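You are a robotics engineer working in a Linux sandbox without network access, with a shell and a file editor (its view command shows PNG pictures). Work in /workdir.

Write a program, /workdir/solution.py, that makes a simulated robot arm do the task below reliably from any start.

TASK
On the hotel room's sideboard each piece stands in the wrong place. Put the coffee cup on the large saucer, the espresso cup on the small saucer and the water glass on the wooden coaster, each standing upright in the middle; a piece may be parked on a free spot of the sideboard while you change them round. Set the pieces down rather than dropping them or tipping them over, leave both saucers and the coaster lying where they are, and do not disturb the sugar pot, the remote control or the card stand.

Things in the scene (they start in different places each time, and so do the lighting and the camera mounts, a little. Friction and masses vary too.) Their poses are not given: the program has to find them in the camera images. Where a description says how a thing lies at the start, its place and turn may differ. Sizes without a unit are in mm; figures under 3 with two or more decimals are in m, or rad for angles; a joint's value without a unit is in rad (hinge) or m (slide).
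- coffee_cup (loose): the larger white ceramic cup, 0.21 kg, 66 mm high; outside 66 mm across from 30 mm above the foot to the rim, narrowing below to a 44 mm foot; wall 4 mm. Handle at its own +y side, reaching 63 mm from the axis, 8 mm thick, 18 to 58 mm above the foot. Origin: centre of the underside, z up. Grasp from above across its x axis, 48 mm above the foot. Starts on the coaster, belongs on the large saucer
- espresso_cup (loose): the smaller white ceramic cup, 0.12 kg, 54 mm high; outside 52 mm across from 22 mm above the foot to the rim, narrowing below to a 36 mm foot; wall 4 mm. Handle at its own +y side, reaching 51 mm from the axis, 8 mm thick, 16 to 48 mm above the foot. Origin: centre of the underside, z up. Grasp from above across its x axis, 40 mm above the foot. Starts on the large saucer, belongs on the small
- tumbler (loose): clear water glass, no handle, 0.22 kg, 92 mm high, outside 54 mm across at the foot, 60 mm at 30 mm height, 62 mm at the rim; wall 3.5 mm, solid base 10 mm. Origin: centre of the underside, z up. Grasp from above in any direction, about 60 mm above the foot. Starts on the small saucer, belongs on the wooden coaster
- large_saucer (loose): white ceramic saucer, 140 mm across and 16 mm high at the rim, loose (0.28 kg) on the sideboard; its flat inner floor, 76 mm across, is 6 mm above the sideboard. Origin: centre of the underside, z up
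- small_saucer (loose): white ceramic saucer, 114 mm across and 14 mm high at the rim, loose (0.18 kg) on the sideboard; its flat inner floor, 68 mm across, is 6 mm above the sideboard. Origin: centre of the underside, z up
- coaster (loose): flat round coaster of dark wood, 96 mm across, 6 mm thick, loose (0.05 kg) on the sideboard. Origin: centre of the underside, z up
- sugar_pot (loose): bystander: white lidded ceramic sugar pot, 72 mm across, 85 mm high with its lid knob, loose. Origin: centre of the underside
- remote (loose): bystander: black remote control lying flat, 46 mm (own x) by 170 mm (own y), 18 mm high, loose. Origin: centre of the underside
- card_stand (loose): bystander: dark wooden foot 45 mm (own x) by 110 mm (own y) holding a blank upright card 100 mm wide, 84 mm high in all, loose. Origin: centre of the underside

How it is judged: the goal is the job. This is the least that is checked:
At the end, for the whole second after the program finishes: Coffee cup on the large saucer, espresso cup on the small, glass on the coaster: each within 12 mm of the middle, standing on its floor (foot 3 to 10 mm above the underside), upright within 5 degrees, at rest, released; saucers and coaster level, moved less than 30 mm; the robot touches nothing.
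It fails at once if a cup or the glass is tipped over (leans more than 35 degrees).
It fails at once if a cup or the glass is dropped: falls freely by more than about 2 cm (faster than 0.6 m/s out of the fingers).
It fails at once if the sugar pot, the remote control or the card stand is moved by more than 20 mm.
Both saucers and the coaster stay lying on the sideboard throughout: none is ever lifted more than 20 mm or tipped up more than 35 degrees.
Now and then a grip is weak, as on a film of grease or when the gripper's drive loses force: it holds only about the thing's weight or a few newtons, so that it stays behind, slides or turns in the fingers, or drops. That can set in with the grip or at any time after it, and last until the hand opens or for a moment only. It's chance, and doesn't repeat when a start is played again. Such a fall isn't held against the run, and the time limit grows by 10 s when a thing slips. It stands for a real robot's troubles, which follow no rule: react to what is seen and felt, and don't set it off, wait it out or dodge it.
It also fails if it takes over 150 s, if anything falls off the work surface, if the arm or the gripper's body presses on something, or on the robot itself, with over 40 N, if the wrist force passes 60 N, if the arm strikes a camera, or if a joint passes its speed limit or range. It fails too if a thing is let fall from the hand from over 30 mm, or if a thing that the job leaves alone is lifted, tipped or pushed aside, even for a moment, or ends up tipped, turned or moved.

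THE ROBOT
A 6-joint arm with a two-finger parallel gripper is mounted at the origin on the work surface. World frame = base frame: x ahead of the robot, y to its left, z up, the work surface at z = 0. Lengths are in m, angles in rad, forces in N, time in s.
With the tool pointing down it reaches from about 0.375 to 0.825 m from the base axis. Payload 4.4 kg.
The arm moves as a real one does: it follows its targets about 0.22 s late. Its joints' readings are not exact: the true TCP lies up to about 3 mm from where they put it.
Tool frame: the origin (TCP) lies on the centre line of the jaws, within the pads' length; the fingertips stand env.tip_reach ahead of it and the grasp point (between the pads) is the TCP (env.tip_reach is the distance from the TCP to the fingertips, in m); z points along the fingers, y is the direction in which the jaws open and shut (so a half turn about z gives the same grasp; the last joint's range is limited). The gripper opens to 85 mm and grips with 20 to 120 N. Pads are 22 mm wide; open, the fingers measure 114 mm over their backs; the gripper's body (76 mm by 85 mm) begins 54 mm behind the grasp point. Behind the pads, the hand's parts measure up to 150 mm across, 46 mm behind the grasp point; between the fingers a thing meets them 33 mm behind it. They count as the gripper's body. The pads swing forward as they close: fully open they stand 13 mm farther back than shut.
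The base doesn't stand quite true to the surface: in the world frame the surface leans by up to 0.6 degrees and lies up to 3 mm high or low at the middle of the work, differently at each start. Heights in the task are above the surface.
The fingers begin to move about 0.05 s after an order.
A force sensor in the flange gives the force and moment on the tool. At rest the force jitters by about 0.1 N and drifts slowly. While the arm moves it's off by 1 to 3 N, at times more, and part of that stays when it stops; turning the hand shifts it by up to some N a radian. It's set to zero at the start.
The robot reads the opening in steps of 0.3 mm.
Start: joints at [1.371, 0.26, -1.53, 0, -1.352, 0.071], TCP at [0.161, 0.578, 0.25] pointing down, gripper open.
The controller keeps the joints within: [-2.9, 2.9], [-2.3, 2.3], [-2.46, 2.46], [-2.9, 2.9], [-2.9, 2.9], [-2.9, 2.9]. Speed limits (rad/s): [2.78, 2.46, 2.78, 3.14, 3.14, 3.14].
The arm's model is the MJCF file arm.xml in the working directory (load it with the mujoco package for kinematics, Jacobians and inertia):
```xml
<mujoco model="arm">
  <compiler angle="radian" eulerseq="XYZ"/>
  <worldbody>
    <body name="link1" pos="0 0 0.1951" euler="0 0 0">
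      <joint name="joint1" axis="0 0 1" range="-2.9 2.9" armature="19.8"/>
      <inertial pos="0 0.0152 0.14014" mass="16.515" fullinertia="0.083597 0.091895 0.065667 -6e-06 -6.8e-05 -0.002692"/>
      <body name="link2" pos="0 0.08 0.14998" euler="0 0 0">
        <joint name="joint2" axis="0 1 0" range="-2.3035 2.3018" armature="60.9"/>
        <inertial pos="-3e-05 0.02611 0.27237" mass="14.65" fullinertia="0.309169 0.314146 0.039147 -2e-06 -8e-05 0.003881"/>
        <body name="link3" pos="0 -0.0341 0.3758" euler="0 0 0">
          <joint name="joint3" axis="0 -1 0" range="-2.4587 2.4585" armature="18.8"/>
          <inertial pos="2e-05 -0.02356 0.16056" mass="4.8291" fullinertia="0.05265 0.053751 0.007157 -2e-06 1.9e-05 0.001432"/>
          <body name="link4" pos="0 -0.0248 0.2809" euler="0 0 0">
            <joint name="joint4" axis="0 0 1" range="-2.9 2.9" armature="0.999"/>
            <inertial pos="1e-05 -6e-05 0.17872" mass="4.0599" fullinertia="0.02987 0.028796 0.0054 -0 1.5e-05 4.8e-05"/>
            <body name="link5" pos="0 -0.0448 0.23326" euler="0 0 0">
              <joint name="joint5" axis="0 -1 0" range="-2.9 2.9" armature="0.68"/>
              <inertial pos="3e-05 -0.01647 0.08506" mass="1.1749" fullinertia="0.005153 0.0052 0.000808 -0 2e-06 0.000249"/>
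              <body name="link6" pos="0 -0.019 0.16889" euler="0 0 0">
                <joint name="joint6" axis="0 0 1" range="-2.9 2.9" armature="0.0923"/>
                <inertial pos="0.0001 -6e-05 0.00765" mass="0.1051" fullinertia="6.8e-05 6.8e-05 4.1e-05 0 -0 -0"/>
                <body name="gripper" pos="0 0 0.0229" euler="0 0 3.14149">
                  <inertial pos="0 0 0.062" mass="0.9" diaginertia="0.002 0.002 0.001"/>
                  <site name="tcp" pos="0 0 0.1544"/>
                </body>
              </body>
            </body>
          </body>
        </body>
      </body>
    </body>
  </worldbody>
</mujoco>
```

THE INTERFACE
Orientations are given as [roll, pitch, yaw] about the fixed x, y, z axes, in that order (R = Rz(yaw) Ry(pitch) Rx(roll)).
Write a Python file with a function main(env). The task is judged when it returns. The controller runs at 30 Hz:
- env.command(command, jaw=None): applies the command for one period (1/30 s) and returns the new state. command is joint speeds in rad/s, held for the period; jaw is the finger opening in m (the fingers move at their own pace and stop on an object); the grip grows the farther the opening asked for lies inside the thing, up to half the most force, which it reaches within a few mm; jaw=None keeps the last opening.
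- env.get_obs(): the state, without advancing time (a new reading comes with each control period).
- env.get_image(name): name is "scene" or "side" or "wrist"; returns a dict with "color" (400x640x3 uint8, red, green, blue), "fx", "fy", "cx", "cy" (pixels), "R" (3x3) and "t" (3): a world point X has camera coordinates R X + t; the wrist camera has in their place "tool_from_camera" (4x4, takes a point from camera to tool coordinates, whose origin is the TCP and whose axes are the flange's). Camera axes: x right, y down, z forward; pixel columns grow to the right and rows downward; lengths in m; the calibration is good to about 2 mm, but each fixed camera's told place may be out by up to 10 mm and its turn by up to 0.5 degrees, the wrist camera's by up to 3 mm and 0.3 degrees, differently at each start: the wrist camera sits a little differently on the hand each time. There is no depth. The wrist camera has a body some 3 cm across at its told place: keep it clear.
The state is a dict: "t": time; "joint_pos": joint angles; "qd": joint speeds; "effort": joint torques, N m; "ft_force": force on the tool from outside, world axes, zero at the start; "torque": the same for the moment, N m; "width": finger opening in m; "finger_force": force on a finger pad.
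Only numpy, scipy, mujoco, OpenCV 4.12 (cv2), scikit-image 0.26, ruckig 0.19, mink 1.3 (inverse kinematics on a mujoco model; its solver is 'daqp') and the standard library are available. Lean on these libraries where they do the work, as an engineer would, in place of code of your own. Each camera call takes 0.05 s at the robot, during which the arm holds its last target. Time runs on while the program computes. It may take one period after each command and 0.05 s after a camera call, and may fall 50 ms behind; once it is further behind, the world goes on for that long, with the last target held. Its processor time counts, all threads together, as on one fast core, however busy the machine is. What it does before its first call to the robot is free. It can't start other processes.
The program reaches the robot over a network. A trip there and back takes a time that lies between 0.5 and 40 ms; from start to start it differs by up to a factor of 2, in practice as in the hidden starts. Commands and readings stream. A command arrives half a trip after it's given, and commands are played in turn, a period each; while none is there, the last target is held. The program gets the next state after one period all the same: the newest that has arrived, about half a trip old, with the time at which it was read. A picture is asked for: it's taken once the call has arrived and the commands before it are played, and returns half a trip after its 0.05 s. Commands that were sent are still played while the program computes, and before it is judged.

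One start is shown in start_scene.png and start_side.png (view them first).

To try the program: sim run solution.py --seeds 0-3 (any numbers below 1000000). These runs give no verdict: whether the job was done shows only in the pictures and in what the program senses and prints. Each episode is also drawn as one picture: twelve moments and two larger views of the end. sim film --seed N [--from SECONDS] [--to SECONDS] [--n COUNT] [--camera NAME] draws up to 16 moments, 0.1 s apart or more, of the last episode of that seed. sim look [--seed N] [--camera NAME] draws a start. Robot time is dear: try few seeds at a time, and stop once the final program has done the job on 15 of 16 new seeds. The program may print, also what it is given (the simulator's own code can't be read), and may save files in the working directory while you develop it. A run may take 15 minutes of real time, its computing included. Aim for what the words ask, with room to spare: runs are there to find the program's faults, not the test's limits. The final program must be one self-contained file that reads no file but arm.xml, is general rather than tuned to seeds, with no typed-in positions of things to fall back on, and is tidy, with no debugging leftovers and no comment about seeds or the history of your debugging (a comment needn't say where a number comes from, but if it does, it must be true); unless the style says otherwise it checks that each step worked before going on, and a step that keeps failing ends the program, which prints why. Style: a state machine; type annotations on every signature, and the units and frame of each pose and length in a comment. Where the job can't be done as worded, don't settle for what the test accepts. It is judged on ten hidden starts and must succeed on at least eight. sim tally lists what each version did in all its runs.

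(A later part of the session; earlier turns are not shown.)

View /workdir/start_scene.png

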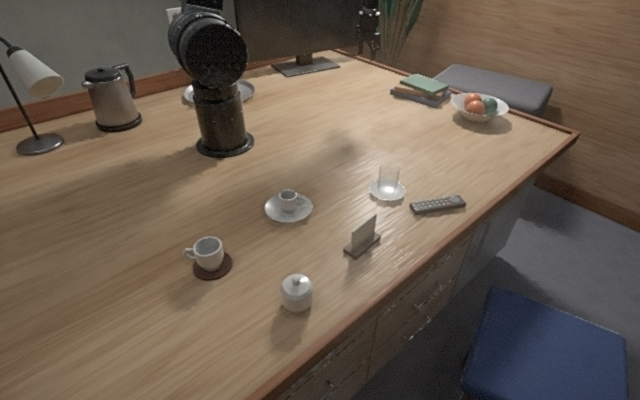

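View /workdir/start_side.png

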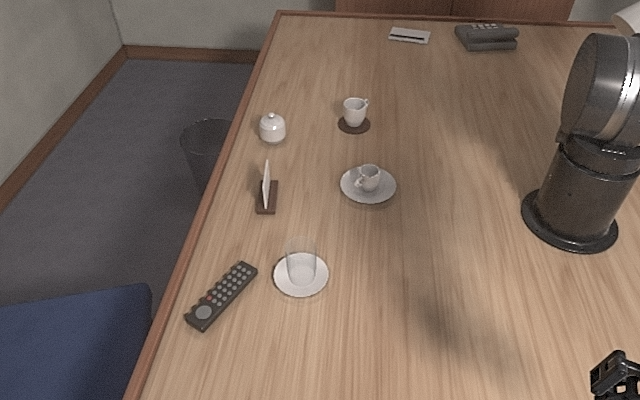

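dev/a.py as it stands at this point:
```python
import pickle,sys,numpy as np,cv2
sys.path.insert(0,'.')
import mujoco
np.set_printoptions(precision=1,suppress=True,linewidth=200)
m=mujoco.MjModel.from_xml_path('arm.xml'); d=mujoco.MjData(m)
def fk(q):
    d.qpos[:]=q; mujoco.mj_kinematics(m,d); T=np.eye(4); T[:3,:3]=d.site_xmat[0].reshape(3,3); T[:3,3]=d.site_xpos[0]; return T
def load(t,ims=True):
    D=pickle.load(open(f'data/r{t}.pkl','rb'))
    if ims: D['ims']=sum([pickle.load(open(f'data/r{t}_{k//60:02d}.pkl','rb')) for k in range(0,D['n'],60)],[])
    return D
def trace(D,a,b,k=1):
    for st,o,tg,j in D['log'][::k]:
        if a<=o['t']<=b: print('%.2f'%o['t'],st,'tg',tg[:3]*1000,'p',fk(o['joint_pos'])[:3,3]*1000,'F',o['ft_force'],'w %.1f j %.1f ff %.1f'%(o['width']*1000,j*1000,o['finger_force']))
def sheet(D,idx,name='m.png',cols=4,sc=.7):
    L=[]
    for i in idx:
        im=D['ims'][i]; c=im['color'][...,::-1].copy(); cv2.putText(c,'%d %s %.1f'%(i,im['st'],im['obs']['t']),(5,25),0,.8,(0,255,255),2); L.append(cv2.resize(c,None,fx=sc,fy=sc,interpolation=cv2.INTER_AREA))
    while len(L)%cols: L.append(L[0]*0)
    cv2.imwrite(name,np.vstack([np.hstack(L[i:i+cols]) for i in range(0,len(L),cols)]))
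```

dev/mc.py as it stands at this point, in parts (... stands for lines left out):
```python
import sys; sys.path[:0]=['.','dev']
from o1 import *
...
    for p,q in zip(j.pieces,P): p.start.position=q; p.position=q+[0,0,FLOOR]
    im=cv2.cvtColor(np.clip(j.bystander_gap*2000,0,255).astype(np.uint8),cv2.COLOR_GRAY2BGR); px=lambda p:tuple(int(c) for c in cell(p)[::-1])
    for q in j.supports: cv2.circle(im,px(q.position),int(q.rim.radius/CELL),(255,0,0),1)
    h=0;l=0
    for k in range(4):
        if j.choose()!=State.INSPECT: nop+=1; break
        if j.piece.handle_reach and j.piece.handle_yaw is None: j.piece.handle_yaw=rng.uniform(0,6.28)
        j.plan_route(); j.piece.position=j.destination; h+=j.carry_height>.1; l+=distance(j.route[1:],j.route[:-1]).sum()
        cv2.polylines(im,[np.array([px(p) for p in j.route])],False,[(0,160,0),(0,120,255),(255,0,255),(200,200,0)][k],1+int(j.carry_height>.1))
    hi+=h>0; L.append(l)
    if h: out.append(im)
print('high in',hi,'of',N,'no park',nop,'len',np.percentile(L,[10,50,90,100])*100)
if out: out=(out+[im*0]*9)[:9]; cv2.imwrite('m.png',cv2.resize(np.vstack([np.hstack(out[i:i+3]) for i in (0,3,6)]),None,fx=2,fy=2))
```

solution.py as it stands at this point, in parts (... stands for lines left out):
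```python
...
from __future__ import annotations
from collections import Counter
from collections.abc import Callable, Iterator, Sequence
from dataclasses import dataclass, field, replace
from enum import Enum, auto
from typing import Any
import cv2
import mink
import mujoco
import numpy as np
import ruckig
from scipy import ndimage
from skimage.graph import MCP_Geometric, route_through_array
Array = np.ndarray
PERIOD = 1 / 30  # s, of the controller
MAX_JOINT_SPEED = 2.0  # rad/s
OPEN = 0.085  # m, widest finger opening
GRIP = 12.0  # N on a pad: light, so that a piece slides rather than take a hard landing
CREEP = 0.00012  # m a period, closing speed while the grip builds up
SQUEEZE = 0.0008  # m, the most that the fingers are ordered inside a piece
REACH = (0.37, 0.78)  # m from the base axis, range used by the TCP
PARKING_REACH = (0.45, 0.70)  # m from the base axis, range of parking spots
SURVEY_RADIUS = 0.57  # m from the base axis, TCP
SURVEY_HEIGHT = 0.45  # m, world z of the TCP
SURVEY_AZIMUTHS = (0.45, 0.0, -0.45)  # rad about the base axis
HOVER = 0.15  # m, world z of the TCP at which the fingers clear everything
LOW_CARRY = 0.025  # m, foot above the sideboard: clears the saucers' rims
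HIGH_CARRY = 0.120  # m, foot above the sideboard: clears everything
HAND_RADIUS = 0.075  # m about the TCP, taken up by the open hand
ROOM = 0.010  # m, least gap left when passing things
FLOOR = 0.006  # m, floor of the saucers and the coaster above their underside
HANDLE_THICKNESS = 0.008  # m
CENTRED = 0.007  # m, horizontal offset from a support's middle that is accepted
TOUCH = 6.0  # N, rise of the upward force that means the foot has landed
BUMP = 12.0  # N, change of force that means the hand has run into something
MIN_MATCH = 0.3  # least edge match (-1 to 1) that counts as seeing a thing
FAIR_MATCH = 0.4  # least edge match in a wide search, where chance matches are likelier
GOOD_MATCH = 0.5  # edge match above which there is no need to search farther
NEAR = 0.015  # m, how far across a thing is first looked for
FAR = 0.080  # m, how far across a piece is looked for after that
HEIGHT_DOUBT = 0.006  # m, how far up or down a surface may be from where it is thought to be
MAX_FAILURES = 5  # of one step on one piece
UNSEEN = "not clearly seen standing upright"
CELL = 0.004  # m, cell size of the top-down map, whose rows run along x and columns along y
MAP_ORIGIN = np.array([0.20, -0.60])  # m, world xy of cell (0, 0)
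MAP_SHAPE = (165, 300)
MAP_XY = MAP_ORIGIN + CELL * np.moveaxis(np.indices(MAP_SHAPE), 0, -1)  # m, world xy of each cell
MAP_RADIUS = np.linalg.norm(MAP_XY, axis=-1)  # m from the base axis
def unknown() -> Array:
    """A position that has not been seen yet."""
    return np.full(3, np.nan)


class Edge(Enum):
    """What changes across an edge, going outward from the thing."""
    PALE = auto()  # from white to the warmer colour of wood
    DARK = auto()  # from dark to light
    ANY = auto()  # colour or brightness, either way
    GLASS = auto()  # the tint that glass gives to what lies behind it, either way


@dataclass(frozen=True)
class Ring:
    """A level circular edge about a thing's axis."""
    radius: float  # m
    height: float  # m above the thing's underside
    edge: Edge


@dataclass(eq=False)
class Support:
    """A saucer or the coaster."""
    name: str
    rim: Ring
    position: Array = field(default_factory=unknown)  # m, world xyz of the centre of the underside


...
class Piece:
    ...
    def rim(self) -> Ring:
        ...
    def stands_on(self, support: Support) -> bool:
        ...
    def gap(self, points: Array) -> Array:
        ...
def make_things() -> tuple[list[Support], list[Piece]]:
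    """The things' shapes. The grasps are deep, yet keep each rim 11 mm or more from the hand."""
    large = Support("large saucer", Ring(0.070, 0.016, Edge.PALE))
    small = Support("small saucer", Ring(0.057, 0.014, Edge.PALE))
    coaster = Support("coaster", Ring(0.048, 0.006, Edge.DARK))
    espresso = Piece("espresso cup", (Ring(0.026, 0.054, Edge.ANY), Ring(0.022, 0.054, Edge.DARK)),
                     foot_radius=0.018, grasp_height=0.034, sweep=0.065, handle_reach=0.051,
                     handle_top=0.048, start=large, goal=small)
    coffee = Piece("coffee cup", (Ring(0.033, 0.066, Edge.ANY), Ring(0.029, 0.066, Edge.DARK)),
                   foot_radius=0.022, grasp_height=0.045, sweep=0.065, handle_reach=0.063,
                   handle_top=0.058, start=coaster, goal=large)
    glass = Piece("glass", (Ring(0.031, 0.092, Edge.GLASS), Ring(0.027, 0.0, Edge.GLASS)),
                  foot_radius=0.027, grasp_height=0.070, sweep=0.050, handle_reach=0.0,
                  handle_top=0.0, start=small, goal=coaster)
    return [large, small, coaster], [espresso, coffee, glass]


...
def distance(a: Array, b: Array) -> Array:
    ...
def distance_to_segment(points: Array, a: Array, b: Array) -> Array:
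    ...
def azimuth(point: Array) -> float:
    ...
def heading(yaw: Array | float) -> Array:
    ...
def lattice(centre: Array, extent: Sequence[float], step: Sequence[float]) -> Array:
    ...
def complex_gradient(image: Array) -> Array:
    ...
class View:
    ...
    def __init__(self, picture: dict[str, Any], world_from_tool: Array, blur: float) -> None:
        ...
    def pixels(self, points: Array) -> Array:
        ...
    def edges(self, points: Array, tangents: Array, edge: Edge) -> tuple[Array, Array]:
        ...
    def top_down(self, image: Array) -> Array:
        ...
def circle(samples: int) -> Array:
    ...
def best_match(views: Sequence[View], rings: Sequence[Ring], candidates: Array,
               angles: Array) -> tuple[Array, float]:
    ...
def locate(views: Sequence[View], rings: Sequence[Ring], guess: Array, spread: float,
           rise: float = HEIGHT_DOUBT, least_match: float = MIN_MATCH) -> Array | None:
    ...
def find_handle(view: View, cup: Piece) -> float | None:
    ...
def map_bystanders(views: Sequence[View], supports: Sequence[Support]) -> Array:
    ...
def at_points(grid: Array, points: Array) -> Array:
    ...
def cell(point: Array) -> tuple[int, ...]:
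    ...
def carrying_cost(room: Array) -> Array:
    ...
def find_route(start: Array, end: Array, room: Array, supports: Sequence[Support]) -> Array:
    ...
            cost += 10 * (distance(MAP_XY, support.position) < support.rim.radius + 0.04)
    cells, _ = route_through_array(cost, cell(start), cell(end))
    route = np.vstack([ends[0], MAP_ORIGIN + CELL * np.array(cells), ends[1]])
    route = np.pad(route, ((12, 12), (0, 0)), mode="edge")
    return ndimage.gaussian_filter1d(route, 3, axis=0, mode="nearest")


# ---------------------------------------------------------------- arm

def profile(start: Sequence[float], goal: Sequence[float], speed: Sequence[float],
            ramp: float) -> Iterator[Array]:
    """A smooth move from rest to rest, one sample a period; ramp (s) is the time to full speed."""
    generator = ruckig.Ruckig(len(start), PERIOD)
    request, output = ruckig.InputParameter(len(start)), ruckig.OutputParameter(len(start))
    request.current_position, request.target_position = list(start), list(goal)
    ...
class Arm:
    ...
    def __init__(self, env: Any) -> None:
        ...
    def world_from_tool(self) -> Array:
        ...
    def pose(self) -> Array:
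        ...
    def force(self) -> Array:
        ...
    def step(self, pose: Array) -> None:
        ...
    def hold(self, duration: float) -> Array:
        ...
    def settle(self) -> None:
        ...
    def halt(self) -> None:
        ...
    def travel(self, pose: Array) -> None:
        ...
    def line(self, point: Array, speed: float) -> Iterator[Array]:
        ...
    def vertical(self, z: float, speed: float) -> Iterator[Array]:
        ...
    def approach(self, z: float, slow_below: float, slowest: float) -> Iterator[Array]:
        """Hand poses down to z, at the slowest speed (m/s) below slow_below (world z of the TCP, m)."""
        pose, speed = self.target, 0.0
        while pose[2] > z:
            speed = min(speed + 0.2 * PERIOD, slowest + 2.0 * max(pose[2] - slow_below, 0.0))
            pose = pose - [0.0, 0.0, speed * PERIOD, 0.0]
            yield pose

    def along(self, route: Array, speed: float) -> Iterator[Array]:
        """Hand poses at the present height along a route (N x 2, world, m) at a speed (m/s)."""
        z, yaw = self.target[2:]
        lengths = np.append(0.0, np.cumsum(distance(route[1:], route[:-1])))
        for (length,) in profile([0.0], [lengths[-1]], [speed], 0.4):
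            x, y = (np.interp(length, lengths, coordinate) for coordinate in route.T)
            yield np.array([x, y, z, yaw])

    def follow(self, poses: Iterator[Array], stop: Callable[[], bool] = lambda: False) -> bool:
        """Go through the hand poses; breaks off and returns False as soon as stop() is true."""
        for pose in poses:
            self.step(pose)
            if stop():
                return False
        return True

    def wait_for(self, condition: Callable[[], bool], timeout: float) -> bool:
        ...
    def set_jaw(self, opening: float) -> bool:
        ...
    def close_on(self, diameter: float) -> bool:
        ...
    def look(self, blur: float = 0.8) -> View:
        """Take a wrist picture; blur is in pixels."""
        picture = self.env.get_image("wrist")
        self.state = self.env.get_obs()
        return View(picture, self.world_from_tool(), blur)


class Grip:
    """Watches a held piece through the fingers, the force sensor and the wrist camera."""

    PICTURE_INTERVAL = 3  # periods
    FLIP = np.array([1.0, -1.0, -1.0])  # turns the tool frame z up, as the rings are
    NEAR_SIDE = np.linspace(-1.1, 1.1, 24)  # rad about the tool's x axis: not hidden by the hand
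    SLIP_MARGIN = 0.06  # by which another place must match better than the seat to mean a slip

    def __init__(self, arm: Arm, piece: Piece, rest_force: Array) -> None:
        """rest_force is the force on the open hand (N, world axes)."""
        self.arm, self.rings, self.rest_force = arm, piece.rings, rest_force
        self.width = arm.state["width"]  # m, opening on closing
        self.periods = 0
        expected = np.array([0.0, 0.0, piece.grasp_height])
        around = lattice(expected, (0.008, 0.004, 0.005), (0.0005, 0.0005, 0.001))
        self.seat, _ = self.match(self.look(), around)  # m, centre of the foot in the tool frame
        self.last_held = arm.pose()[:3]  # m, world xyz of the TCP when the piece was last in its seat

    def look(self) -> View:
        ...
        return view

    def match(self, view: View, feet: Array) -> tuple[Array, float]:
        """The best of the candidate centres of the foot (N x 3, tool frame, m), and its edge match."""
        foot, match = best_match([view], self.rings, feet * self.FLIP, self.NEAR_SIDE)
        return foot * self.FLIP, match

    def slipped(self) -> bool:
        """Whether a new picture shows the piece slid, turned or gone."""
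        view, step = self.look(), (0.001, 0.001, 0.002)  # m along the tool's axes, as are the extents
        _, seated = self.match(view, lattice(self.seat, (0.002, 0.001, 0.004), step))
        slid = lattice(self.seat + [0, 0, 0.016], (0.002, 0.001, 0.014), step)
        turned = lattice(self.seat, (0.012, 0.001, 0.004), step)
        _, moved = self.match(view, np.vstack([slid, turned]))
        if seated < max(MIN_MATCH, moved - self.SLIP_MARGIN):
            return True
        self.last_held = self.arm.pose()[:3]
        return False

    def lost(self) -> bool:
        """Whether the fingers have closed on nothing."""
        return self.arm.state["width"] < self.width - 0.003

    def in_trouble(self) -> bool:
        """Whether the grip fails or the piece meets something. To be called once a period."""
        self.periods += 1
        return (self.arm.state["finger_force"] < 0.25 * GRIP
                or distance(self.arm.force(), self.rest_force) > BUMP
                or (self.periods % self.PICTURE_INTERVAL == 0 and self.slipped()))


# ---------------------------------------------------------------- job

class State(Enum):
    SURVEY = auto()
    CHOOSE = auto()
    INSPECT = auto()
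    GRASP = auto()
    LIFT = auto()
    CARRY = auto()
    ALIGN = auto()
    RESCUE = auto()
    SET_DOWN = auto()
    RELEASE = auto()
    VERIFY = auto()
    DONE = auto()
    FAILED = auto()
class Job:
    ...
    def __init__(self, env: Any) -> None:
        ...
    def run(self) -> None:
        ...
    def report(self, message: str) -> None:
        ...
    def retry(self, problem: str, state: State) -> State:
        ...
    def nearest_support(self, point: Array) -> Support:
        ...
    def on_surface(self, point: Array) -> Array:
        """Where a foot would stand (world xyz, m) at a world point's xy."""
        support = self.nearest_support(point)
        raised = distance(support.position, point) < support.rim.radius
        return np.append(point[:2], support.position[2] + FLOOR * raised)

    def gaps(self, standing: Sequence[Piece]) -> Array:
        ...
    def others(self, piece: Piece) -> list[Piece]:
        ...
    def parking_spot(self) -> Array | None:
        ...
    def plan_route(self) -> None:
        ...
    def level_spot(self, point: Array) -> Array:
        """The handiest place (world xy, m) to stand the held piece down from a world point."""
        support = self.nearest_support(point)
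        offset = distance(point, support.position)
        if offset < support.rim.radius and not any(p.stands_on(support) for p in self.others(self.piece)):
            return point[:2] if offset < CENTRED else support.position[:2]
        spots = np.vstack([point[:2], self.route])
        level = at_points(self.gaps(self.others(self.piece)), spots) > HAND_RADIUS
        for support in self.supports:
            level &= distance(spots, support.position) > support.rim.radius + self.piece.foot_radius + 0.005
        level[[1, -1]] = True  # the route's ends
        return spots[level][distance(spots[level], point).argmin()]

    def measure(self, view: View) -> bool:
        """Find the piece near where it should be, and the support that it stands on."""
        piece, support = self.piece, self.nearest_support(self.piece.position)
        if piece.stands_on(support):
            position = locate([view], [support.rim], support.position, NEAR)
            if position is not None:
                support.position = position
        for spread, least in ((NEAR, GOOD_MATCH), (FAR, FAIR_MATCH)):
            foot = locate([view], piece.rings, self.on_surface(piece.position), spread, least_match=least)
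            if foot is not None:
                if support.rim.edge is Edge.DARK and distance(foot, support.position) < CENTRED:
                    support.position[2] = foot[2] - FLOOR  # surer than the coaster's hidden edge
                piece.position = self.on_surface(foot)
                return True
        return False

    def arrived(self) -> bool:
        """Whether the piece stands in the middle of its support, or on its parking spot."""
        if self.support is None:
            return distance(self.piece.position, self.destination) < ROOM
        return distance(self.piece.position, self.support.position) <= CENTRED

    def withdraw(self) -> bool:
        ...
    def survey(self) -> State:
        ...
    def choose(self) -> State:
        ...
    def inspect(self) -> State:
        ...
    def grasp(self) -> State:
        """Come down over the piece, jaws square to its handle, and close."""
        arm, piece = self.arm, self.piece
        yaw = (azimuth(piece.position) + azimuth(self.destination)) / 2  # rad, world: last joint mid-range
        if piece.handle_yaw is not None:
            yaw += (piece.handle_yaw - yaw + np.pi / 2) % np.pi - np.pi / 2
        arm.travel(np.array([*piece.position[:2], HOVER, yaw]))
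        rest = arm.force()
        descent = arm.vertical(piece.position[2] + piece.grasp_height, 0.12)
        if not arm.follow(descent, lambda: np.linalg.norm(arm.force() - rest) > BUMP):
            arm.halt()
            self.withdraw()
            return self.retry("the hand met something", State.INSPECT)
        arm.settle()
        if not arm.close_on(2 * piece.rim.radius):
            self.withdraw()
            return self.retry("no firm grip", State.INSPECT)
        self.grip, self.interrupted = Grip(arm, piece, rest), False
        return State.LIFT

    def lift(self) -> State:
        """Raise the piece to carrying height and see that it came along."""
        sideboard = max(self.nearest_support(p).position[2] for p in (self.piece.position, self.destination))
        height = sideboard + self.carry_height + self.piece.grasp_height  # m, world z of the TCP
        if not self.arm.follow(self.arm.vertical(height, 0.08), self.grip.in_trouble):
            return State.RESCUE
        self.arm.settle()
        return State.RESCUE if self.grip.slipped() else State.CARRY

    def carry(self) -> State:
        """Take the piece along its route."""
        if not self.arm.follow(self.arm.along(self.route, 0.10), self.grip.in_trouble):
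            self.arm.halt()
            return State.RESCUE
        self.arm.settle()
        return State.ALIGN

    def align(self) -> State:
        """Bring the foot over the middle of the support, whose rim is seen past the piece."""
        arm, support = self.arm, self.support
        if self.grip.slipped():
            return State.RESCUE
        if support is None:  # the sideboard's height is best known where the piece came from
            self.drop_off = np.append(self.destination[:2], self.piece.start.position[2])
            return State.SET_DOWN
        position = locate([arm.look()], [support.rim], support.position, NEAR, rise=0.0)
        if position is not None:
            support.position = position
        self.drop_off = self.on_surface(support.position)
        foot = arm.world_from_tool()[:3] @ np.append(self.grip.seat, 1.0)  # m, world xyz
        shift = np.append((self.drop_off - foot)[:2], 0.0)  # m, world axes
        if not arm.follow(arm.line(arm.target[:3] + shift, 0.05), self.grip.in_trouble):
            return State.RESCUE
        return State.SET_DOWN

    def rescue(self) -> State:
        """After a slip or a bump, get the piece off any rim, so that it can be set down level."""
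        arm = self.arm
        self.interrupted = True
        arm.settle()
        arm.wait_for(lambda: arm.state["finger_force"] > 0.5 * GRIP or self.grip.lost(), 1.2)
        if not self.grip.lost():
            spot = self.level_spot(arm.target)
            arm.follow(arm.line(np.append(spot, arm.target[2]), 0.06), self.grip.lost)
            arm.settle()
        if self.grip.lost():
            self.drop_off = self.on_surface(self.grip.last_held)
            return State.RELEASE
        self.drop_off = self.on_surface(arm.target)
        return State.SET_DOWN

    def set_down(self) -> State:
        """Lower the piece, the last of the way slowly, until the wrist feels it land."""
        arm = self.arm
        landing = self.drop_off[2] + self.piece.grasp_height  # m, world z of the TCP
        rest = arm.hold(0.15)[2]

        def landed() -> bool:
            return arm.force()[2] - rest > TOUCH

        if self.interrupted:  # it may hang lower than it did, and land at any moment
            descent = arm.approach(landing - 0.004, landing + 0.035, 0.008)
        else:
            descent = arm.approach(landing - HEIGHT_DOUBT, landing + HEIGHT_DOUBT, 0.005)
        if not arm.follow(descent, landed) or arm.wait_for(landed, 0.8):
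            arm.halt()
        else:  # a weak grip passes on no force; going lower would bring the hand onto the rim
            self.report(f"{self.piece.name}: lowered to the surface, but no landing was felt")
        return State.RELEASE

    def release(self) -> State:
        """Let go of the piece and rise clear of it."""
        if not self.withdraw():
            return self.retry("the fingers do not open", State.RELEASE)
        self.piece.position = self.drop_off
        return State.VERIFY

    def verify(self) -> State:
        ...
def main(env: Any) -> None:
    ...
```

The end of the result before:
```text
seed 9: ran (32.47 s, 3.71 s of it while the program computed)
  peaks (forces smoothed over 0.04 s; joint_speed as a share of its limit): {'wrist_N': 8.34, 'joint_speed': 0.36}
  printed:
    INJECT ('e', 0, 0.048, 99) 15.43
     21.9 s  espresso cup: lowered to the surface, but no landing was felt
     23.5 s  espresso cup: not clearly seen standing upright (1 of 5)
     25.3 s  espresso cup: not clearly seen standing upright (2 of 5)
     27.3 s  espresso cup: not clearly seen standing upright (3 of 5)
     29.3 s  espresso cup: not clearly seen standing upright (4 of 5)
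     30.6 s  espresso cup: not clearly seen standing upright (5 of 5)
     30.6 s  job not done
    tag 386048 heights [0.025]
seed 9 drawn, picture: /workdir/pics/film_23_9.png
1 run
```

```bash
cd /workdir; sim film --seed 9 --from 15.3 --to 18.3 --n 16 --camera wrist;  python - <<'E'
import sys; sys.path.insert(0,'dev')
from a import *
D=load(386048); ev=D['ev']; print([(n,round(t,1)) for n,t,_ in ev]); print(D['plans'][0][3][0]*1e3)
trace(D,15.3,19,3); sheet(D,range(D['n']-9,D['n']),cols=3)
E
ls -t pics | head -1
```

View /workdir/m.png

```text
picture: /workdir/pics/part_1_9.png
[('survey', 0.1), ('choose', 5.1), ('inspect', 5.1), ('grasp', 8.4), ('lift', 12.9), ('carry', 14.1), ('rescue', 15.8), ('set_down', 17.9), ('release', 21.9), ('verify', 23.5), ('inspect', 23.5), ('inspect', 25.3), ('inspect', 27.3), ('inspect', 29.3)]
[528.  313.5  -1. ]
15.37 carry tg [495.3 273.   59. ] p [501.1 281.7  59.9] F [-0.9 -1.3 -1.5] w 50.6 j 50.3 ff 13.0
15.53 carry tg [492.4 263.4  59. ] p [496.3 272.5  59.8] F [-0.8 -1.3 -1.8] w 50.6 j 50.8 ff 13.0
15.68 carry tg [490.6 253.6  59. ] p [493.6 263.4  59.9] F [-0.6  0.3  0.7] w 50.9 j 50.9 ff 0.5
15.82 carry tg [489.1 243.7  59. ] p [491.7 253.9  59.7] F [-0.9 -0.6  1.2] w 50.9 j 50.9 ff 0.3
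15.93 rescue tg [492.7 259.3  59.9] p [490.8 249.9  59.9] F [-1.2 -1.4 -0.6] w 50.9 j 50.9 ff 0.0
16.02 rescue tg [492.7 259.3  59.9] p [491.  250.7  60.1] F [-1.2 -2.6 -0.2] w 50.9 j 50.9 ff 0.2
16.12 rescue tg [492.7 259.3  59.9] p [493.  254.4  60.8] F [-1.  -1.  -1.3] w 50.9 j 50.9 ff 0.5
16.23 rescue tg [492.7 259.3  59.9] p [494.6 257.8  60.9] F [-1.1 -1.3 -0.4] w 50.9 j 50.9 ff 0.4
16.32 rescue tg [492.7 259.3  59.9] p [494.2 259.2  60. ] F [-0.9 -2.   1.4] w 50.9 j 50.9 ff 1.7
16.43 rescue tg [492.7 259.3  59.9] p [493.3 259.3  59.6] F [-1.  -2.   2.2] w 50.9 j 51.0 ff 1.1
16.52 rescue tg [492.8 259.4  59.9] p [492.9 259.3  59.6] F [-0.8 -1.9  1.1] w 50.9 j 51.0 ff 0.6
16.62 rescue tg [493.9 261.2  59.9] p [492.7 259.3  59.7] F [-0.7 -2.4 -0.9] w 50.9 j 51.1 ff 0.3
16.73 rescue tg [496.7 265.4  59.9] p [493.6 260.5  60.6] F [-1.3 -2.5 -1.4] w 50.9 j 51.1 ff 0.5
16.82 rescue tg [500.5 271.3  59.9] p [495.8 263.5  61.7] F [-1.1 -1.7 -0.9] w 50.9 j 51.1 ff 0.3
16.93 rescue tg [504.4 277.3  59.9] p [499.  268.2  61.9] F [-1.2 -1.9 -1.3] w 50.9 j 51.1 ff 0.5
17.02 rescue tg [508.3 283.3  59.9] p [502.4 273.6  61. ] F [-1.1 -2.4 -0.9] w 51.3 j 51.1 ff 0.1
17.12 rescue tg [512.2 289.3  59.9] p [505.7 279.1  59.7] F [-0.4 -2.  -0.7] w 51.3 j 51.1 ff 0.2
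17.23 rescue tg [516.1 295.3  59.9] p [509.2 284.8  59.1] F [-1.8 -2.5 -0.6] w 51.3 j 51.1 ff 0.2
17.32 rescue tg [520.  301.3  59.9] p [513.1 290.7  59.5] F [-1.  -2.8 -1.7] w 51.3 j 51.1 ff 0.3
17.43 rescue tg [523.9 307.1  59.9] p [517.3 296.9  60.2] F [-1.2 -2.5 -0.5] w 51.3 j 51.1 ff 0.4
17.52 rescue tg [526.7 311.4  59.9] p [521.3 302.9  60.7] F [-1.4 -2.5 -0.8] w 51.3 j 51.1 ff 0.3
17.62 rescue tg [527.9 313.3  59.9] p [524.7 308.1  60.5] F [-1.  -1.9  0.1] w 51.3 j 51.1 ff 0.1
17.73 rescue tg [528.  313.5  59.9] p [526.8 311.4  59.8] F [-0.9 -1.4  0.2] w 51.3 j 51.1 ff 0.1
17.82 rescue tg [528.  313.5  59.9] p [527.5 312.7  59.4] F [-1.5 -1.7  0.4] w 51.3 j 51.1 ff 0.3
17.93 set_down tg [528.  313.5  59.9] p [527.6 313.   59.6] F [-1.6 -1.9 -0.8] w 51.3 j 51.1 ff 0.3
18.02 set_down tg [528.  313.5  59.9] p [527.7 313.2  59.8] F [-1.4 -1.6 -0.4] w 51.3 j 51.1 ff 0.3
18.12 set_down tg [528.  313.5  59.1] p [528.  313.4  60.1] F [-1.4 -2.1 -0.2] w 51.3 j 51.1 ff 0.2
18.23 set_down tg [528.  313.5  58.3] p [528.2 313.7  60.3] F [-1.6 -1.7 -0.1] w 51.3 j 51.1 ff 0.2
18.32 set_down tg [528.  313.5  57.5] p [528.2 313.7  60.3] F [-1.4 -1.9 -0.5] w 51.3 j 51.1 ff 0.2
18.43 set_down tg [528.  313.5  56.7] p [528.1 313.7  60.1] F [-1.4 -2.3  0.3] w 51.3 j 51.1 ff 0.3
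18.52 set_down tg [528.  313.5  55.9] p [527.8 313.4  59.1] F [-0.6 -1.9  0.8] w 51.3 j 51.1 ff 0.6
18.62 set_down tg [528.  313.5  55.1] p [527.3 313.1  57.7] F [-0.9 -2.1  0.1] w 51.3 j 51.1 ff 0.4
18.73 set_down tg [528.  313.5  54.3] p [527.9 313.5  56.5] F [-1.  -2.   0.6] w 51.3 j 51.2 ff 0.4
18.82 set_down tg [528.  313.5  53.5] p [528.2 313.7  55.6] F [-1.  -1.9  0.5] w 51.3 j 51.2 ff 0.4
18.93 set_down tg [528.  313.5  52.7] p [528.6 314.   55.1] F [-1.4 -1.6  0.5] w 51.3 j 51.2 ff 0.2
part_1_9.png
```

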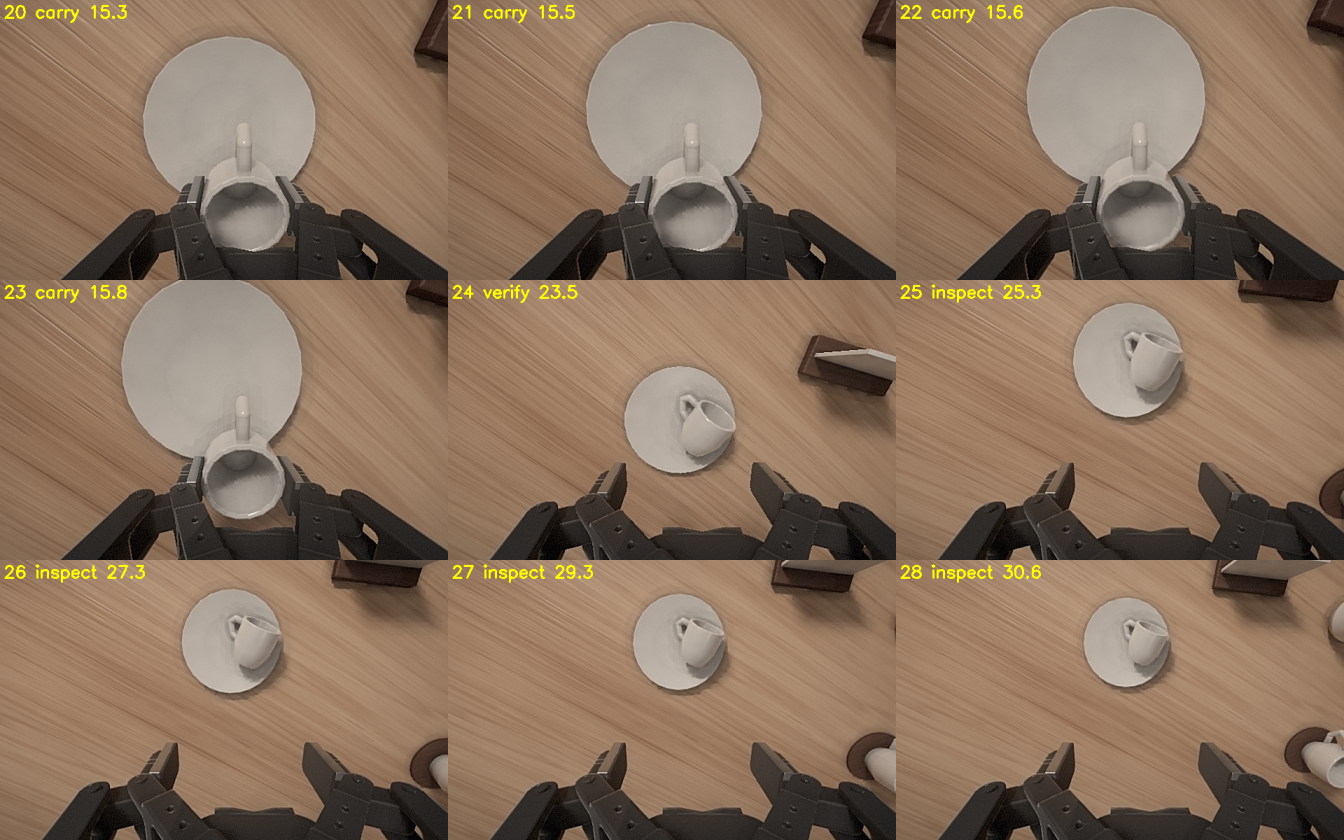

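```bash
cd /workdir; python - <<'E'
s=open('solution.py').read()
def rep(a,b,n=1):
    global s
    assert s.count(a)==n,(a,s.count(a)); s=s.replace(a,b)
def between(a,b,new):
    global s
    i=s.index(a); j=s.index(b,i); s=s[:i]+new+s[j:]
rep('''    rim: Ring
    position: Array = field(default_factory=unknown)  # m, world xyz of the centre of the underside
''','''    rim: Ring
    floor_radius: float  # m
    position: Array = field(default_factory=unknown)  # m, world xyz of the centre of the underside
''')
rep("Ring(0.070, 0.016, Edge.PALE))","Ring(0.070, 0.016, Edge.PALE), floor_radius=0.038)")
rep("Ring(0.057, 0.014, Edge.PALE))","Ring(0.057, 0.014, Edge.PALE), floor_radius=0.034)")
rep("Ring(0.048, 0.006, Edge.DARK))","Ring(0.048, 0.006, Edge.DARK), floor_radius=0.048)")
between("        raised = distance(","    def gaps(",'''        height = np.interp(distance(support.position, point), [support.floor_radius, support.rim.radius],
                           [FLOOR, support.rim.height], right=0.0)  # m above the sideboard
        return np.append(point[:2], support.position[2] + height)

''')
rep('''class Grip:
''','''class Hold(Enum):
    """How a piece sits in the fingers."""
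    SEATED = auto()
    TURNED = auto()
    SUNK = auto()  # slid down, or moved past recognition


class Grip:
''')
rep('''        self.seat, _ = self.match(self.look(), around)  # m, centre of the foot in the tool frame
''','''        # The seat is the centre of the foot on closing (m, tool frame).
        self.seat, self.seat_match = self.match(self.look(), around)
        self.hold = Hold.SEATED  # as last seen
''')
between("    def slipped(self)","    def lost(",'''    def check(self) -> Hold:
        """See in a new picture how the piece sits."""
        view, step = self.look(), (0.001, 0.001, 0.002)  # m along the tool's axes, as are the extents
        _, seated = self.match(view, lattice(self.seat, (0.002, 0.001, 0.004), step))
        _, turned = self.match(view, lattice(self.seat, (0.012, 0.001, 0.004), step))
        _, slid = self.match(view, lattice(self.seat + [0, 0, 0.018], (0.002, 0.001, 0.012), step))
        if seated > max(0.6 * self.seat_match, max(turned, slid) - self.SLIP_MARGIN):
            self.hold, self.last_held = Hold.SEATED, self.arm.pose()[:3]
        else:
            self.hold = Hold.TURNED if turned > max(0.75 * self.seat_match, slid) else Hold.SUNK
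        return self.hold

    def watch(self) -> Hold:
        """How the piece was last seen to sit. Called once a period, it takes a picture now and then."""
        self.periods += 1
        return self.check() if self.periods % self.PICTURE_INTERVAL == 0 else self.hold

''')
between('''        self.periods += 1
        return (self.arm.state["finger_force"]''',"# ---------------------------------------------------------------- job",'''        return (self.arm.state["finger_force"] < 0.25 * GRIP
                or distance(self.arm.force(), self.rest_force) > BUMP
                or self.watch() is not Hold.SEATED)


''')
rep("return State.RESCUE if self.grip.slipped() else State.CARRY","return State.CARRY if self.grip.check() is Hold.SEATED else State.RESCUE")
rep("if self.grip.slipped():","if self.grip.check() is not Hold.SEATED:")
between("    def rescue(","    def set_down",'''    def rescue(self) -> State:
        """After a slip or a bump, choose where to let go of the piece so as to take it anew."""
        arm, grip = self.arm, self.grip
        self.interrupted = True
        arm.settle()
        arm.wait_for(lambda: arm.state["finger_force"] > 0.5 * GRIP or grip.lost(), 1.2)
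        grip.check()

        def grounded() -> bool:
            """A piece that has sunk onto something would be tipped over by dragging it."""
            return grip.lost() or (grip.watch() is Hold.SUNK and self.carry_height == LOW_CARRY)

        if not grounded():
            spot = np.append(self.level_spot(arm.target), arm.target[2])
            if not arm.follow(arm.line(spot, 0.06), grounded):
                arm.halt()
            arm.settle()
        if grip.lost():
            self.drop_off = self.on_surface(grip.last_held)
            return State.RELEASE
        self.drop_off = self.on_surface(arm.target)
        return State.SET_DOWN

''')
between("        for spread, least in ((NEAR","    def arrived",'''        foot = locate([view], piece.rings, self.on_surface(piece.position), NEAR, least_match=GOOD_MATCH)
        if foot is None:  # it may have strayed, and may lean on a saucer's slope: go by its rim alone
            rims = [ring for ring in piece.rings if ring.height == piece.rim.height]
            guess = np.append(piece.position[:2], support.position[2] + FLOOR)
            foot = locate([view], rims, guess, FAR, rise=2 * HEIGHT_DOUBT, least_match=FAIR_MATCH)
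        if foot is None:
            return False
        if support.rim.edge is Edge.DARK and distance(foot, support.position) < CENTRED:
            support.position[2] = foot[2] - FLOOR  # surer than the coaster's hidden edge
        piece.position = self.on_surface(foot)
        return True

''')
open('solution.py','w').write(s)
E
python - <<'E'
import sys; sys.path[:0]=['.','dev']
from a import *
from solution import *
sup,pcs=make_things(); p=pcs[2]
for tag in (339587,375096,376380,370834):
  for im in load(tag)['ims']:
    if im['st'] in('inspect','verify') and im['piece']=='glass':
        T=fk(im['obs']['joint_pos']); v=View(im,T,.8)
        g=(T@im['tool_from_camera'] if im['st']=='inspect' else T)[:3,3]*[1,1,0]+[0,0,.004]
        f0=locate([v],p.rings,g,.04); r=p.rings[:1]; f=locate([v],r,g,FAR,.012,0)
        C=lattice(f0,(.08,.08,.012),(.0016,.0016,.003)); C=C[distance(C,f0)>.008]
        print(im['st'],(f-f0)*1e3,'%.2f far second %.2f'%(best_match([v],r,f0[None],circle(96))[1],best_match([v],r,C,circle(30))[1]))
E
```

```text
inspect [0.3 0.1 0. ] 0.72 far second 0.41
verify [0.1 0.1 1. ] 0.73 far second 0.42
inspect [-0.2  0.3  0. ] 0.72 far second 0.43
verify [-0.1  0.1 -1. ] 0.57 far second 0.44
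inspect [0.1 0.3 0. ] 0.81 far second 0.32
verify [26.7 -2.6  6. ] 0.66 far second 0.73
inspect [ 0.4 -0.1 -1. ] 0.74 far second 0.41
verify [27.6 -2.7  6. ] 0.65 far second 0.75
inspect [ 0.  -0.1  0. ] 0.73 far second 0.43
verify [26.7 -2.7  6. ] 0.69 far second 0.76
inspect [-0.2 -0.1 -1. ] 0.65 far second 0.40
verify [28.7  0.  10. ] 0.67 far second 0.72
```

```bash
cd /workdir; python - <<'E'
s=open('solution.py').read()
def rep(a,b,n=1):
    global s
    assert s.count(a)==n,(a,s.count(a)); s=s.replace(a,b)
def between(a,b,new):
    global s
    i=s.index(a); j=s.index(b,i); s=s[:i]+new+s[j:]
between("        foot = locate([view], piece.rings, self.on_surface","        if support.rim.edge is Edge.DARK and",'''        rims = [ring for ring in piece.rings if ring.height == piece.rim.height]
        searches = [(piece.rings, NEAR, HEIGHT_DOUBT, GOOD_MATCH),  # where it should be
                    (piece.rings, FAR, 2 * HEIGHT_DOUBT, GOOD_MATCH),  # strayed
                    (rims, FAR, 2 * HEIGHT_DOUBT, FAIR_MATCH)]  # leaning on a saucer's slope
        for rings, spread, rise, least_match in searches:
            foot = locate([view], rings, self.on_surface(piece.position), spread, rise, least_match)
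            if foot is not None:
                break
        else:
            return False
''')
rep("FAIR_MATCH = 0.4 ","FAIR_MATCH = 0.45 ")
open('solution.py','w').write(s)
E
cat solution.py dev/rec.py dev/fault2.py > dev/run.py; echo "_F=[('e',0,.040,99),('c',0,.085,99),('g',1,.025,.5)]" >> dev/run.py;  sim run dev/run.py --seeds 9
```

```text
seed 9: ran (35.65 s, 9.22 s of it while the program computed)
  peaks (forces smoothed over 0.04 s; joint_speed as a share of its limit): {'wrist_N': 9.37, 'joint_speed': 0.36}
  printed:
    INJECT ('e', 0, 0.04, 99) 15.28
     19.7 s  espresso cup: lowered to the surface, but no landing was felt
     21.3 s  espresso cup: not clearly seen standing upright (1 of 5)
     24.3 s  espresso cup: not clearly seen standing upright (2 of 5)
     27.1 s  espresso cup: not clearly seen standing upright (3 of 5)
     30.1 s  espresso cup: not clearly seen standing upright (4 of 5)
     32.7 s  espresso cup: not clearly seen standing upright (5 of 5)
     32.7 s  job not done
    tag 386048 heights [0.025]
seed 9 drawn, picture: /workdir/pics/film_24_9.png
1 run
```

```bash
cd /workdir; sim film --seed 9 --from 15.3 --to 21 --n 16 --camera wrist;  python - <<'E'
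import sys; sys.path.insert(0,'dev')
from a import *
D=load(386048); ev=D['ev']; print([(n,round(t,1)) for n,t,_ in ev]); print(D['plans'][0][3][0]*1e3)
trace(D,15.3,20.3,5); sheet(D,range(D['n']-9,D['n']),cols=3)
E
cp pics/$(ls -t pics | head -1) m1.png
```

View /workdir/m1.png

```text
picture: /workdir/pics/part_2_9.png
[('survey', 0.1), ('choose', 5.1), ('inspect', 5.1), ('grasp', 8.4), ('lift', 12.8), ('carry', 14.1), ('rescue', 15.7), ('set_down', 16.2), ('release', 19.7), ('verify', 21.2), ('inspect', 21.3), ('inspect', 24.3), ('inspect', 27.1), ('inspect', 30.1)]
[528.  313.5  -1. ]
15.43 carry tg [493.2 266.7  59. ] p [498.8 277.9  59.8] F [-0.7 -0.6 -0.5] w 50.9 j 50.9 ff 0.0
15.70 rescue tg [495.  268.6  60. ] p [493.2 261.5  60. ] F [-1.2 -1.5  0.2] w 50.9 j 51.0 ff 0.4
15.87 rescue tg [495.  268.6  60. ] p [493.2 260.3  60.4] F [-0.8 -1.7 -0.6] w 50.9 j 51.0 ff 0.5
16.03 rescue tg [495.  268.6  60. ] p [496.8 266.2  60.9] F [-1.7 -2.3 -1.2] w 50.9 j 51.0 ff 0.5
16.20 rescue tg [495.  268.6  60. ] p [496.1 268.1  59.7] F [-1.1 -1.4  1.2] w 50.9 j 51.1 ff 1.4
16.42 set_down tg [495.  268.6  60. ] p [495.  268.6  59.6] F [-0.9 -1.1  1.7] w 51.3 j 51.2 ff 1.2
16.58 set_down tg [495.  268.6  59. ] p [494.8 268.6  59.6] F [-0.9 -0.9  0.9] w 51.3 j 51.2 ff 1.0
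16.75 set_down tg [495.  268.6  57.7] p [494.8 268.6  59.6] F [-1.3 -0.8  0.7] w 51.3 j 51.3 ff 0.8
16.92 set_down tg [495.  268.6  56.3] p [494.7 268.6  59.3] F [-1.1 -1.5  1.2] w 51.3 j 51.4 ff 1.1
17.08 set_down tg [495.  268.6  55. ] p [494.2 268.2  57.5] F [-1.  -1.9  2.4] w 51.6 j 51.4 ff 1.8
17.25 set_down tg [495.  268.6  53.7] p [494.9 268.7  55.6] F [-1.5 -1.1  2.7] w 51.6 j 51.6 ff 1.6
17.42 set_down tg [495.  268.6  52.3] p [495.5 269.1  54.6] F [-0.9 -1.9  3.7] w 51.6 j 51.7 ff 1.8
17.58 set_down tg [495.  268.6  51. ] p [496.  269.4  53.6] F [-1.4 -0.7  3.8] w 51.9 j 51.8 ff 1.6
17.75 set_down tg [495.  268.6  49.7] p [496.2 269.6  52.4] F [-1.4 -0.5  3.8] w 51.9 j 51.9 ff 1.7
17.92 set_down tg [495.  268.6  48.3] p [496.4 269.7  51.1] F [-1.9 -0.9  3.9] w 51.9 j 52.1 ff 1.8
18.08 set_down tg [495.  268.6  47. ] p [496.7 269.8  50. ] F [-1.1 -1.7  4.2] w 52.3 j 52.2 ff 1.9
18.25 set_down tg [495.  268.6  45.7] p [496.9 270.   48.8] F [-1.3 -1.3  3.8] w 52.3 j 52.3 ff 1.9
18.42 set_down tg [495.  268.6  44.3] p [497.  270.1  47.6] F [-0.9 -1.5  3. ] w 52.3 j 52.4 ff 1.5
18.58 set_down tg [495.  268.6  43. ] p [496.7 269.9  45.9] F [-0.7  0.7  3.4] w 52.6 j 52.5 ff 1.8
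18.75 set_down tg [495.  268.6  41.7] p [495.4 269.   43.6] F [-1.  -0.3  0.9] w 52.6 j 52.7 ff 0.7
18.92 set_down tg [495.  268.6  40.3] p [495.4 269.   42.3] F [-0.4 -0.9  2.1] w 52.6 j 52.8 ff 1.1
19.08 set_down tg [495.  268.6  40.3] p [495.4 269.1  41.2] F [-1.1 -1.2  1.3] w 52.9 j 52.8 ff 0.5
19.25 set_down tg [495.  268.6  40.3] p [495.5 269.1  40.9] F [-1.  -1.8  0.3] w 52.9 j 52.9 ff 0.4
19.42 set_down tg [495.  268.6  40.3] p [495.5 269.1  40.9] F [-0.5 -1.2  0.4] w 52.9 j 52.9 ff 0.4
19.58 set_down tg [495.  268.6  40.3] p [495.  268.8  40.5] F [-0.4 -1.8 -0.1] w 52.9 j 52.9 ff 0.2
19.75 release tg [495.  268.6  40.3] p [494.7 268.6  40.3] F [-0.9 -1.4  0.4] w 54.3 j 85.0 ff 0.0
19.92 release tg [495.  268.6  40.3] p [494.7 268.6  40.3] F [-0.8 -1.6  0.1] w 77.4 j 85.0 ff 0.0
20.08 release tg [495.  268.6  40.8] p [494.7 268.6  40.3] F [-0.9 -1.3 -0. ] w 85.1 j 85.0 ff 0.0
20.25 release tg [495.  268.6  55.3] p [494.7 268.6  40.3] F [-1.8 -0.9 -0.1] w 85.1 j 85.0 ff 0.4
```

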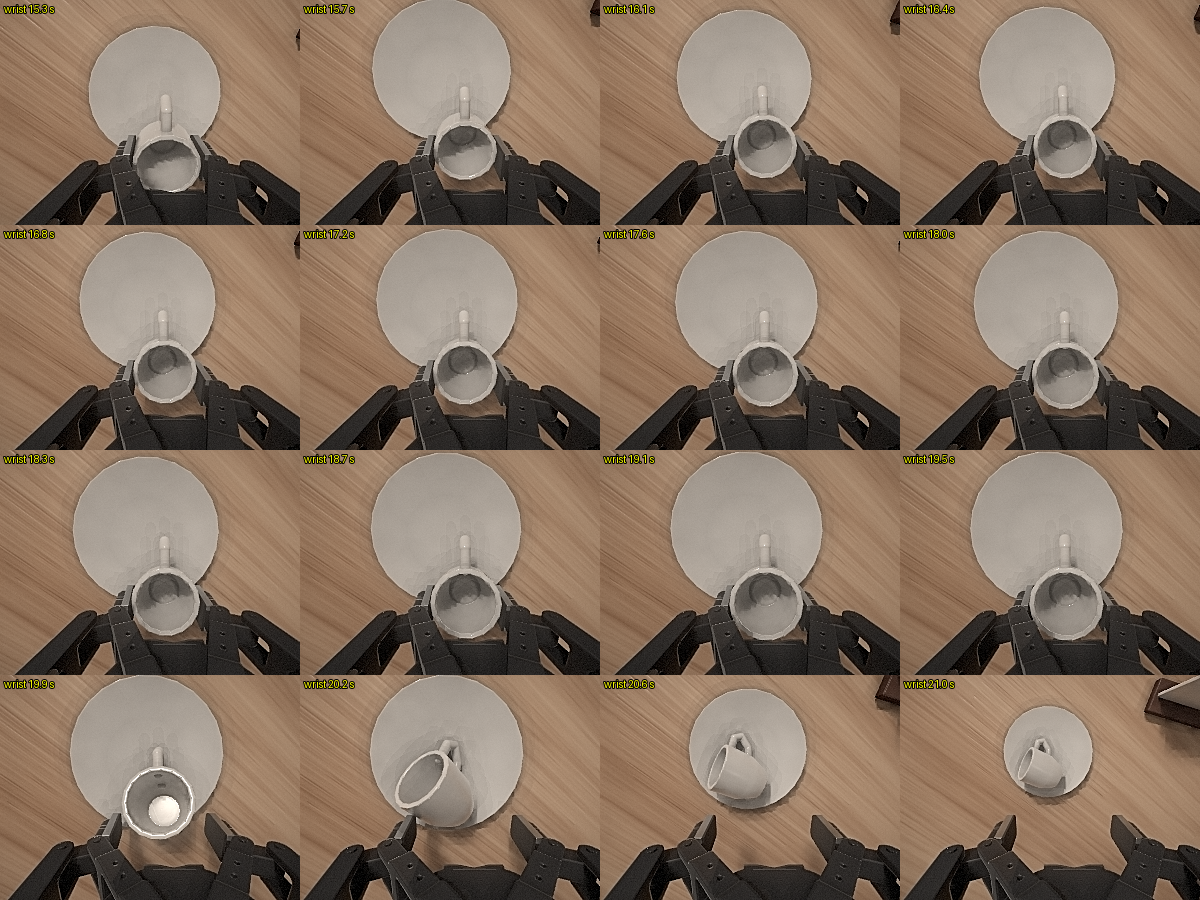

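```bash
cd /workdir; python - <<'E'
s=open('solution.py').read()
def rep(a,b,n=1):
    global s
    assert s.count(a)==n,(a,s.count(a)); s=s.replace(a,b)
def between(a,b,new):
    global s
    i=s.index(a); j=s.index(b,i); s=s[:i]+new+s[j:]
between("class Hold(Enum)","class Grip:","")
rep("        self.hold = Hold.SEATED  # as last seen\n","")
between("    def check(self)","    def lost(",'''    def slipped(self) -> bool:
        """Whether a new picture shows the piece slid, turned or gone."""
        view, step = self.look(), (0.001, 0.001, 0.002)  # m along the tool's axes, as are the extents
        _, seated = self.match(view, lattice(self.seat, (0.002, 0.001, 0.004), step))
        slid = lattice(self.seat + [0, 0, 0.016], (0.002, 0.001, 0.014), step)
        turned = lattice(self.seat, (0.012, 0.001, 0.004), step)
        _, moved = self.match(view, np.vstack([slid, turned]))
        if seated < max(0.55 * self.seat_match, moved - self.SLIP_MARGIN):
            return True
        self.last_held = self.arm.pose()[:3]
        return False

''')
between('''        return (self.arm.state["finger_force"]''',"# ---------------------------------------------------------------- job",'''        self.periods += 1
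        return (self.arm.state["finger_force"] < 0.25 * GRIP
                or distance(self.arm.force(), self.rest_force) > BUMP
                or (self.periods % self.PICTURE_INTERVAL == 0 and self.slipped()))


''')
rep("return State.CARRY if self.grip.check() is Hold.SEATED else State.RESCUE","return State.RESCUE if self.grip.slipped() else State.CARRY")
rep("if self.grip.check() is not Hold.SEATED:","if self.grip.slipped():")
between("    def rescue(","    def set_down",'''    def rescue(self) -> State:
        """After a slip or a bump, get the piece off any rim, so that it can be set down level."""
        arm, grip = self.arm, self.grip
        self.interrupted = True
        arm.settle()
        arm.wait_for(lambda: arm.state["finger_force"] > 0.5 * GRIP or grip.lost(), 1.2)
        if not grip.lost():
            arm.follow(arm.line(np.append(self.level_spot(arm.target), arm.target[2]), 0.04), grip.lost)
            arm.settle()
        if grip.lost():
            self.drop_off = self.on_surface(grip.last_held)
            return State.RELEASE
        self.drop_off = self.on_surface(arm.target)
        return State.SET_DOWN

''')
rep('''# ---------------------------------------------------------------- arm
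''','''def reachable_yaw(yaw: float, preferred: float, point: Array) -> float:
    """yaw or a half turn from it, near the preferred one, for a hand at a world point (rad, m)."""
    preferred = np.clip(preferred, azimuth(point) - 0.8, azimuth(point) + 0.8)  # last joint's range
    return float(preferred + (yaw - preferred + np.pi / 2) % np.pi - np.pi / 2)


def hand_yaws(route: Array) -> Array:
    """The hand's yaw (rad, world) at each point of a route (N x 2, world xy, m).

    The jaws' axis points along the way when leaving and arriving. A piece that slips there, onto a
    saucer's rim, is then kept upright between the pads and can be pushed to level ground.
    """
    along = np.append(0.0, np.cumsum(distance(route[1:], route[:-1])))  # m
    zone = min(RIM_ZONE, 0.45 * along[-1])  # m
    leaving = route[np.searchsorted(along, 0.7 * zone)] - route[0]
    arriving = route[-1] - route[np.searchsorted(along, along[-1] - 0.7 * zone)]
    first = reachable_yaw(azimuth(leaving) + np.pi / 2, azimuth(route[0]), route[0])
    last = reachable_yaw(azimuth(arriving) + np.pi / 2, first, route[-1])
    return np.interp(along, [zone, along[-1] - zone], [first, last])


# ---------------------------------------------------------------- arm
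''')
rep("ROOM = 0.010","RIM_ZONE = 0.095  # m from a saucer's middle, within which a foot can be over its rim\nROOM = 0.010")
between("    def along(self","    def follow",'''    def along(self, route: Array, yaws: Array, speed: float) -> Iterator[Array]:
        """Hand poses at the present height along a route (N x 2, world, m) with its yaws (rad).

        The speed (m/s) is that of a point on the edge of the hand, so that turning is slow too.
        """
        poses = np.vstack([self.target, np.column_stack([route, np.full(len(route), self.target[2]), yaws])])
        strides = np.linalg.norm(np.diff(poses, axis=0) * [1, 1, 1, HAND_RADIUS], axis=1)  # m
        lengths = np.append(0.0, np.cumsum(strides))
        for (length,) in profile([0.0], [lengths[-1]], [speed], 0.4):
            yield np.array([np.interp(length, lengths, coordinate) for coordinate in poses.T])

''')
rep("self.arm.along(self.route, 0.10)","self.arm.along(self.route, hand_yaws(self.route), 0.10)")
between("        yaw = (azimuth(piece.position) + azimuth(self.destination)) / 2","        arm.travel(np.array([*piece.position[:2], HOVER",'''        yaw = hand_yaws(self.route)[0]  # rad, world
        if piece.handle_yaw is not None:
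            yaw = reachable_yaw(piece.handle_yaw, yaw, piece.position)
''')
rep("        self.periods = 0\n","        self.yaw = arm.target[3]  # rad, world yaw of the hand on closing\n        self.periods = 0\n")
rep("        self.piece.position = self.drop_off\n","""        self.piece.position = self.drop_off
        if self.piece.handle_yaw is not None:
            self.piece.handle_yaw += self.arm.target[3] - self.grip.yaw
""")
rep("at_points(self.gaps(self.others(self.piece)), spots) > HAND_RADIUS","at_points(self.gaps(self.others(self.piece)), spots) > self.piece.sweep")
rep("""                or distance(self.arm.force(), self.rest_force) > BUMP
""","""                or distance(force, self.rest_force) > BUMP
""")
rep("""        self.periods += 1
""","""        self.periods += 1
        force = self.arm.force()
        self.rest_force += 0.03 * (force - self.rest_force)  # the zero drifts as the hand turns
""")
open('solution.py','w').write(s)
E
python - <<'E'
import re
s=open('/workdir/dev/mc.py').read()
s=s.replace("j.plan_route(); ","j.plan_route(); Y=hand_yaws(j.route); Q.append(abs(np.arctan2(j.route[:,1],j.route[:,0])+np.arcsin(.043/np.hypot(*j.route.T))-Y).max()); j.piece.handle_yaw=j.piece.handle_yaw and Y[-1]; ").replace("hi=0;","Q=[];hi=0;").replace("N=60","N=150")+"print('max q6',max(Q))\n"
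open('/workdir/dev/mc.py','w').write(s)
E
python dev/mc.py 1; cat solution.py dev/rec.py dev/fault2.py > dev/run.py; echo "_F=[('e',0,.044,99),('c',0,.085,99),('g',1,.030,99)]" >> dev/run.py;  sim run dev/run.py --seeds 9
```

```text
high in 1 of 150 no park 0 len [ 97.1 129.1 158.5 204.8]
max q6 2.29334543515041
seed 9: ran (130.06 s, 1.73 s of it while the program computed)
  peaks (forces smoothed over 0.04 s; joint_speed as a share of its limit): {'wrist_N': 16.11, 'joint_speed': 0.61}
  printed:
    INJECT ('e', 0, 0.044, 99) 16.91
     23.5 s  espresso cup: lowered to the surface, but no landing was felt
     25.2 s  espresso cup: slipped or met something on the way (1 of 5)
     46.5 s  espresso cup is parked
    INJECT ('c', 0, 0.085, 99) 59.59
     66.4 s  coffee cup: lowered to the surface, but no landing was felt
     68.0 s  coffee cup: slipped or met something on the way (1 of 5)
     81.3 s  coffee cup stands on the large saucer, 1.0 mm from its middle
    INJECT ('g', 1, 0.03, 99) 89.00
     95.6 s  glass: lowered to the surface, but no landing was felt
     96.9 s  glass: slipped or met something on the way (1 of 5)
    111.5 s  glass stands on the coaster, 1.4 mm from its middle
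    128.3 s  espresso cup stands on the small saucer, 2.5 mm from its middle
    128.3 s  all three pieces are in place
    tag 386048 heights [0.025, 0.025, 0.025, 0.025, 0.025, 0.025, 0.025]
seed 9 drawn, picture: /workdir/pics/film_25_9.png
1 run
```

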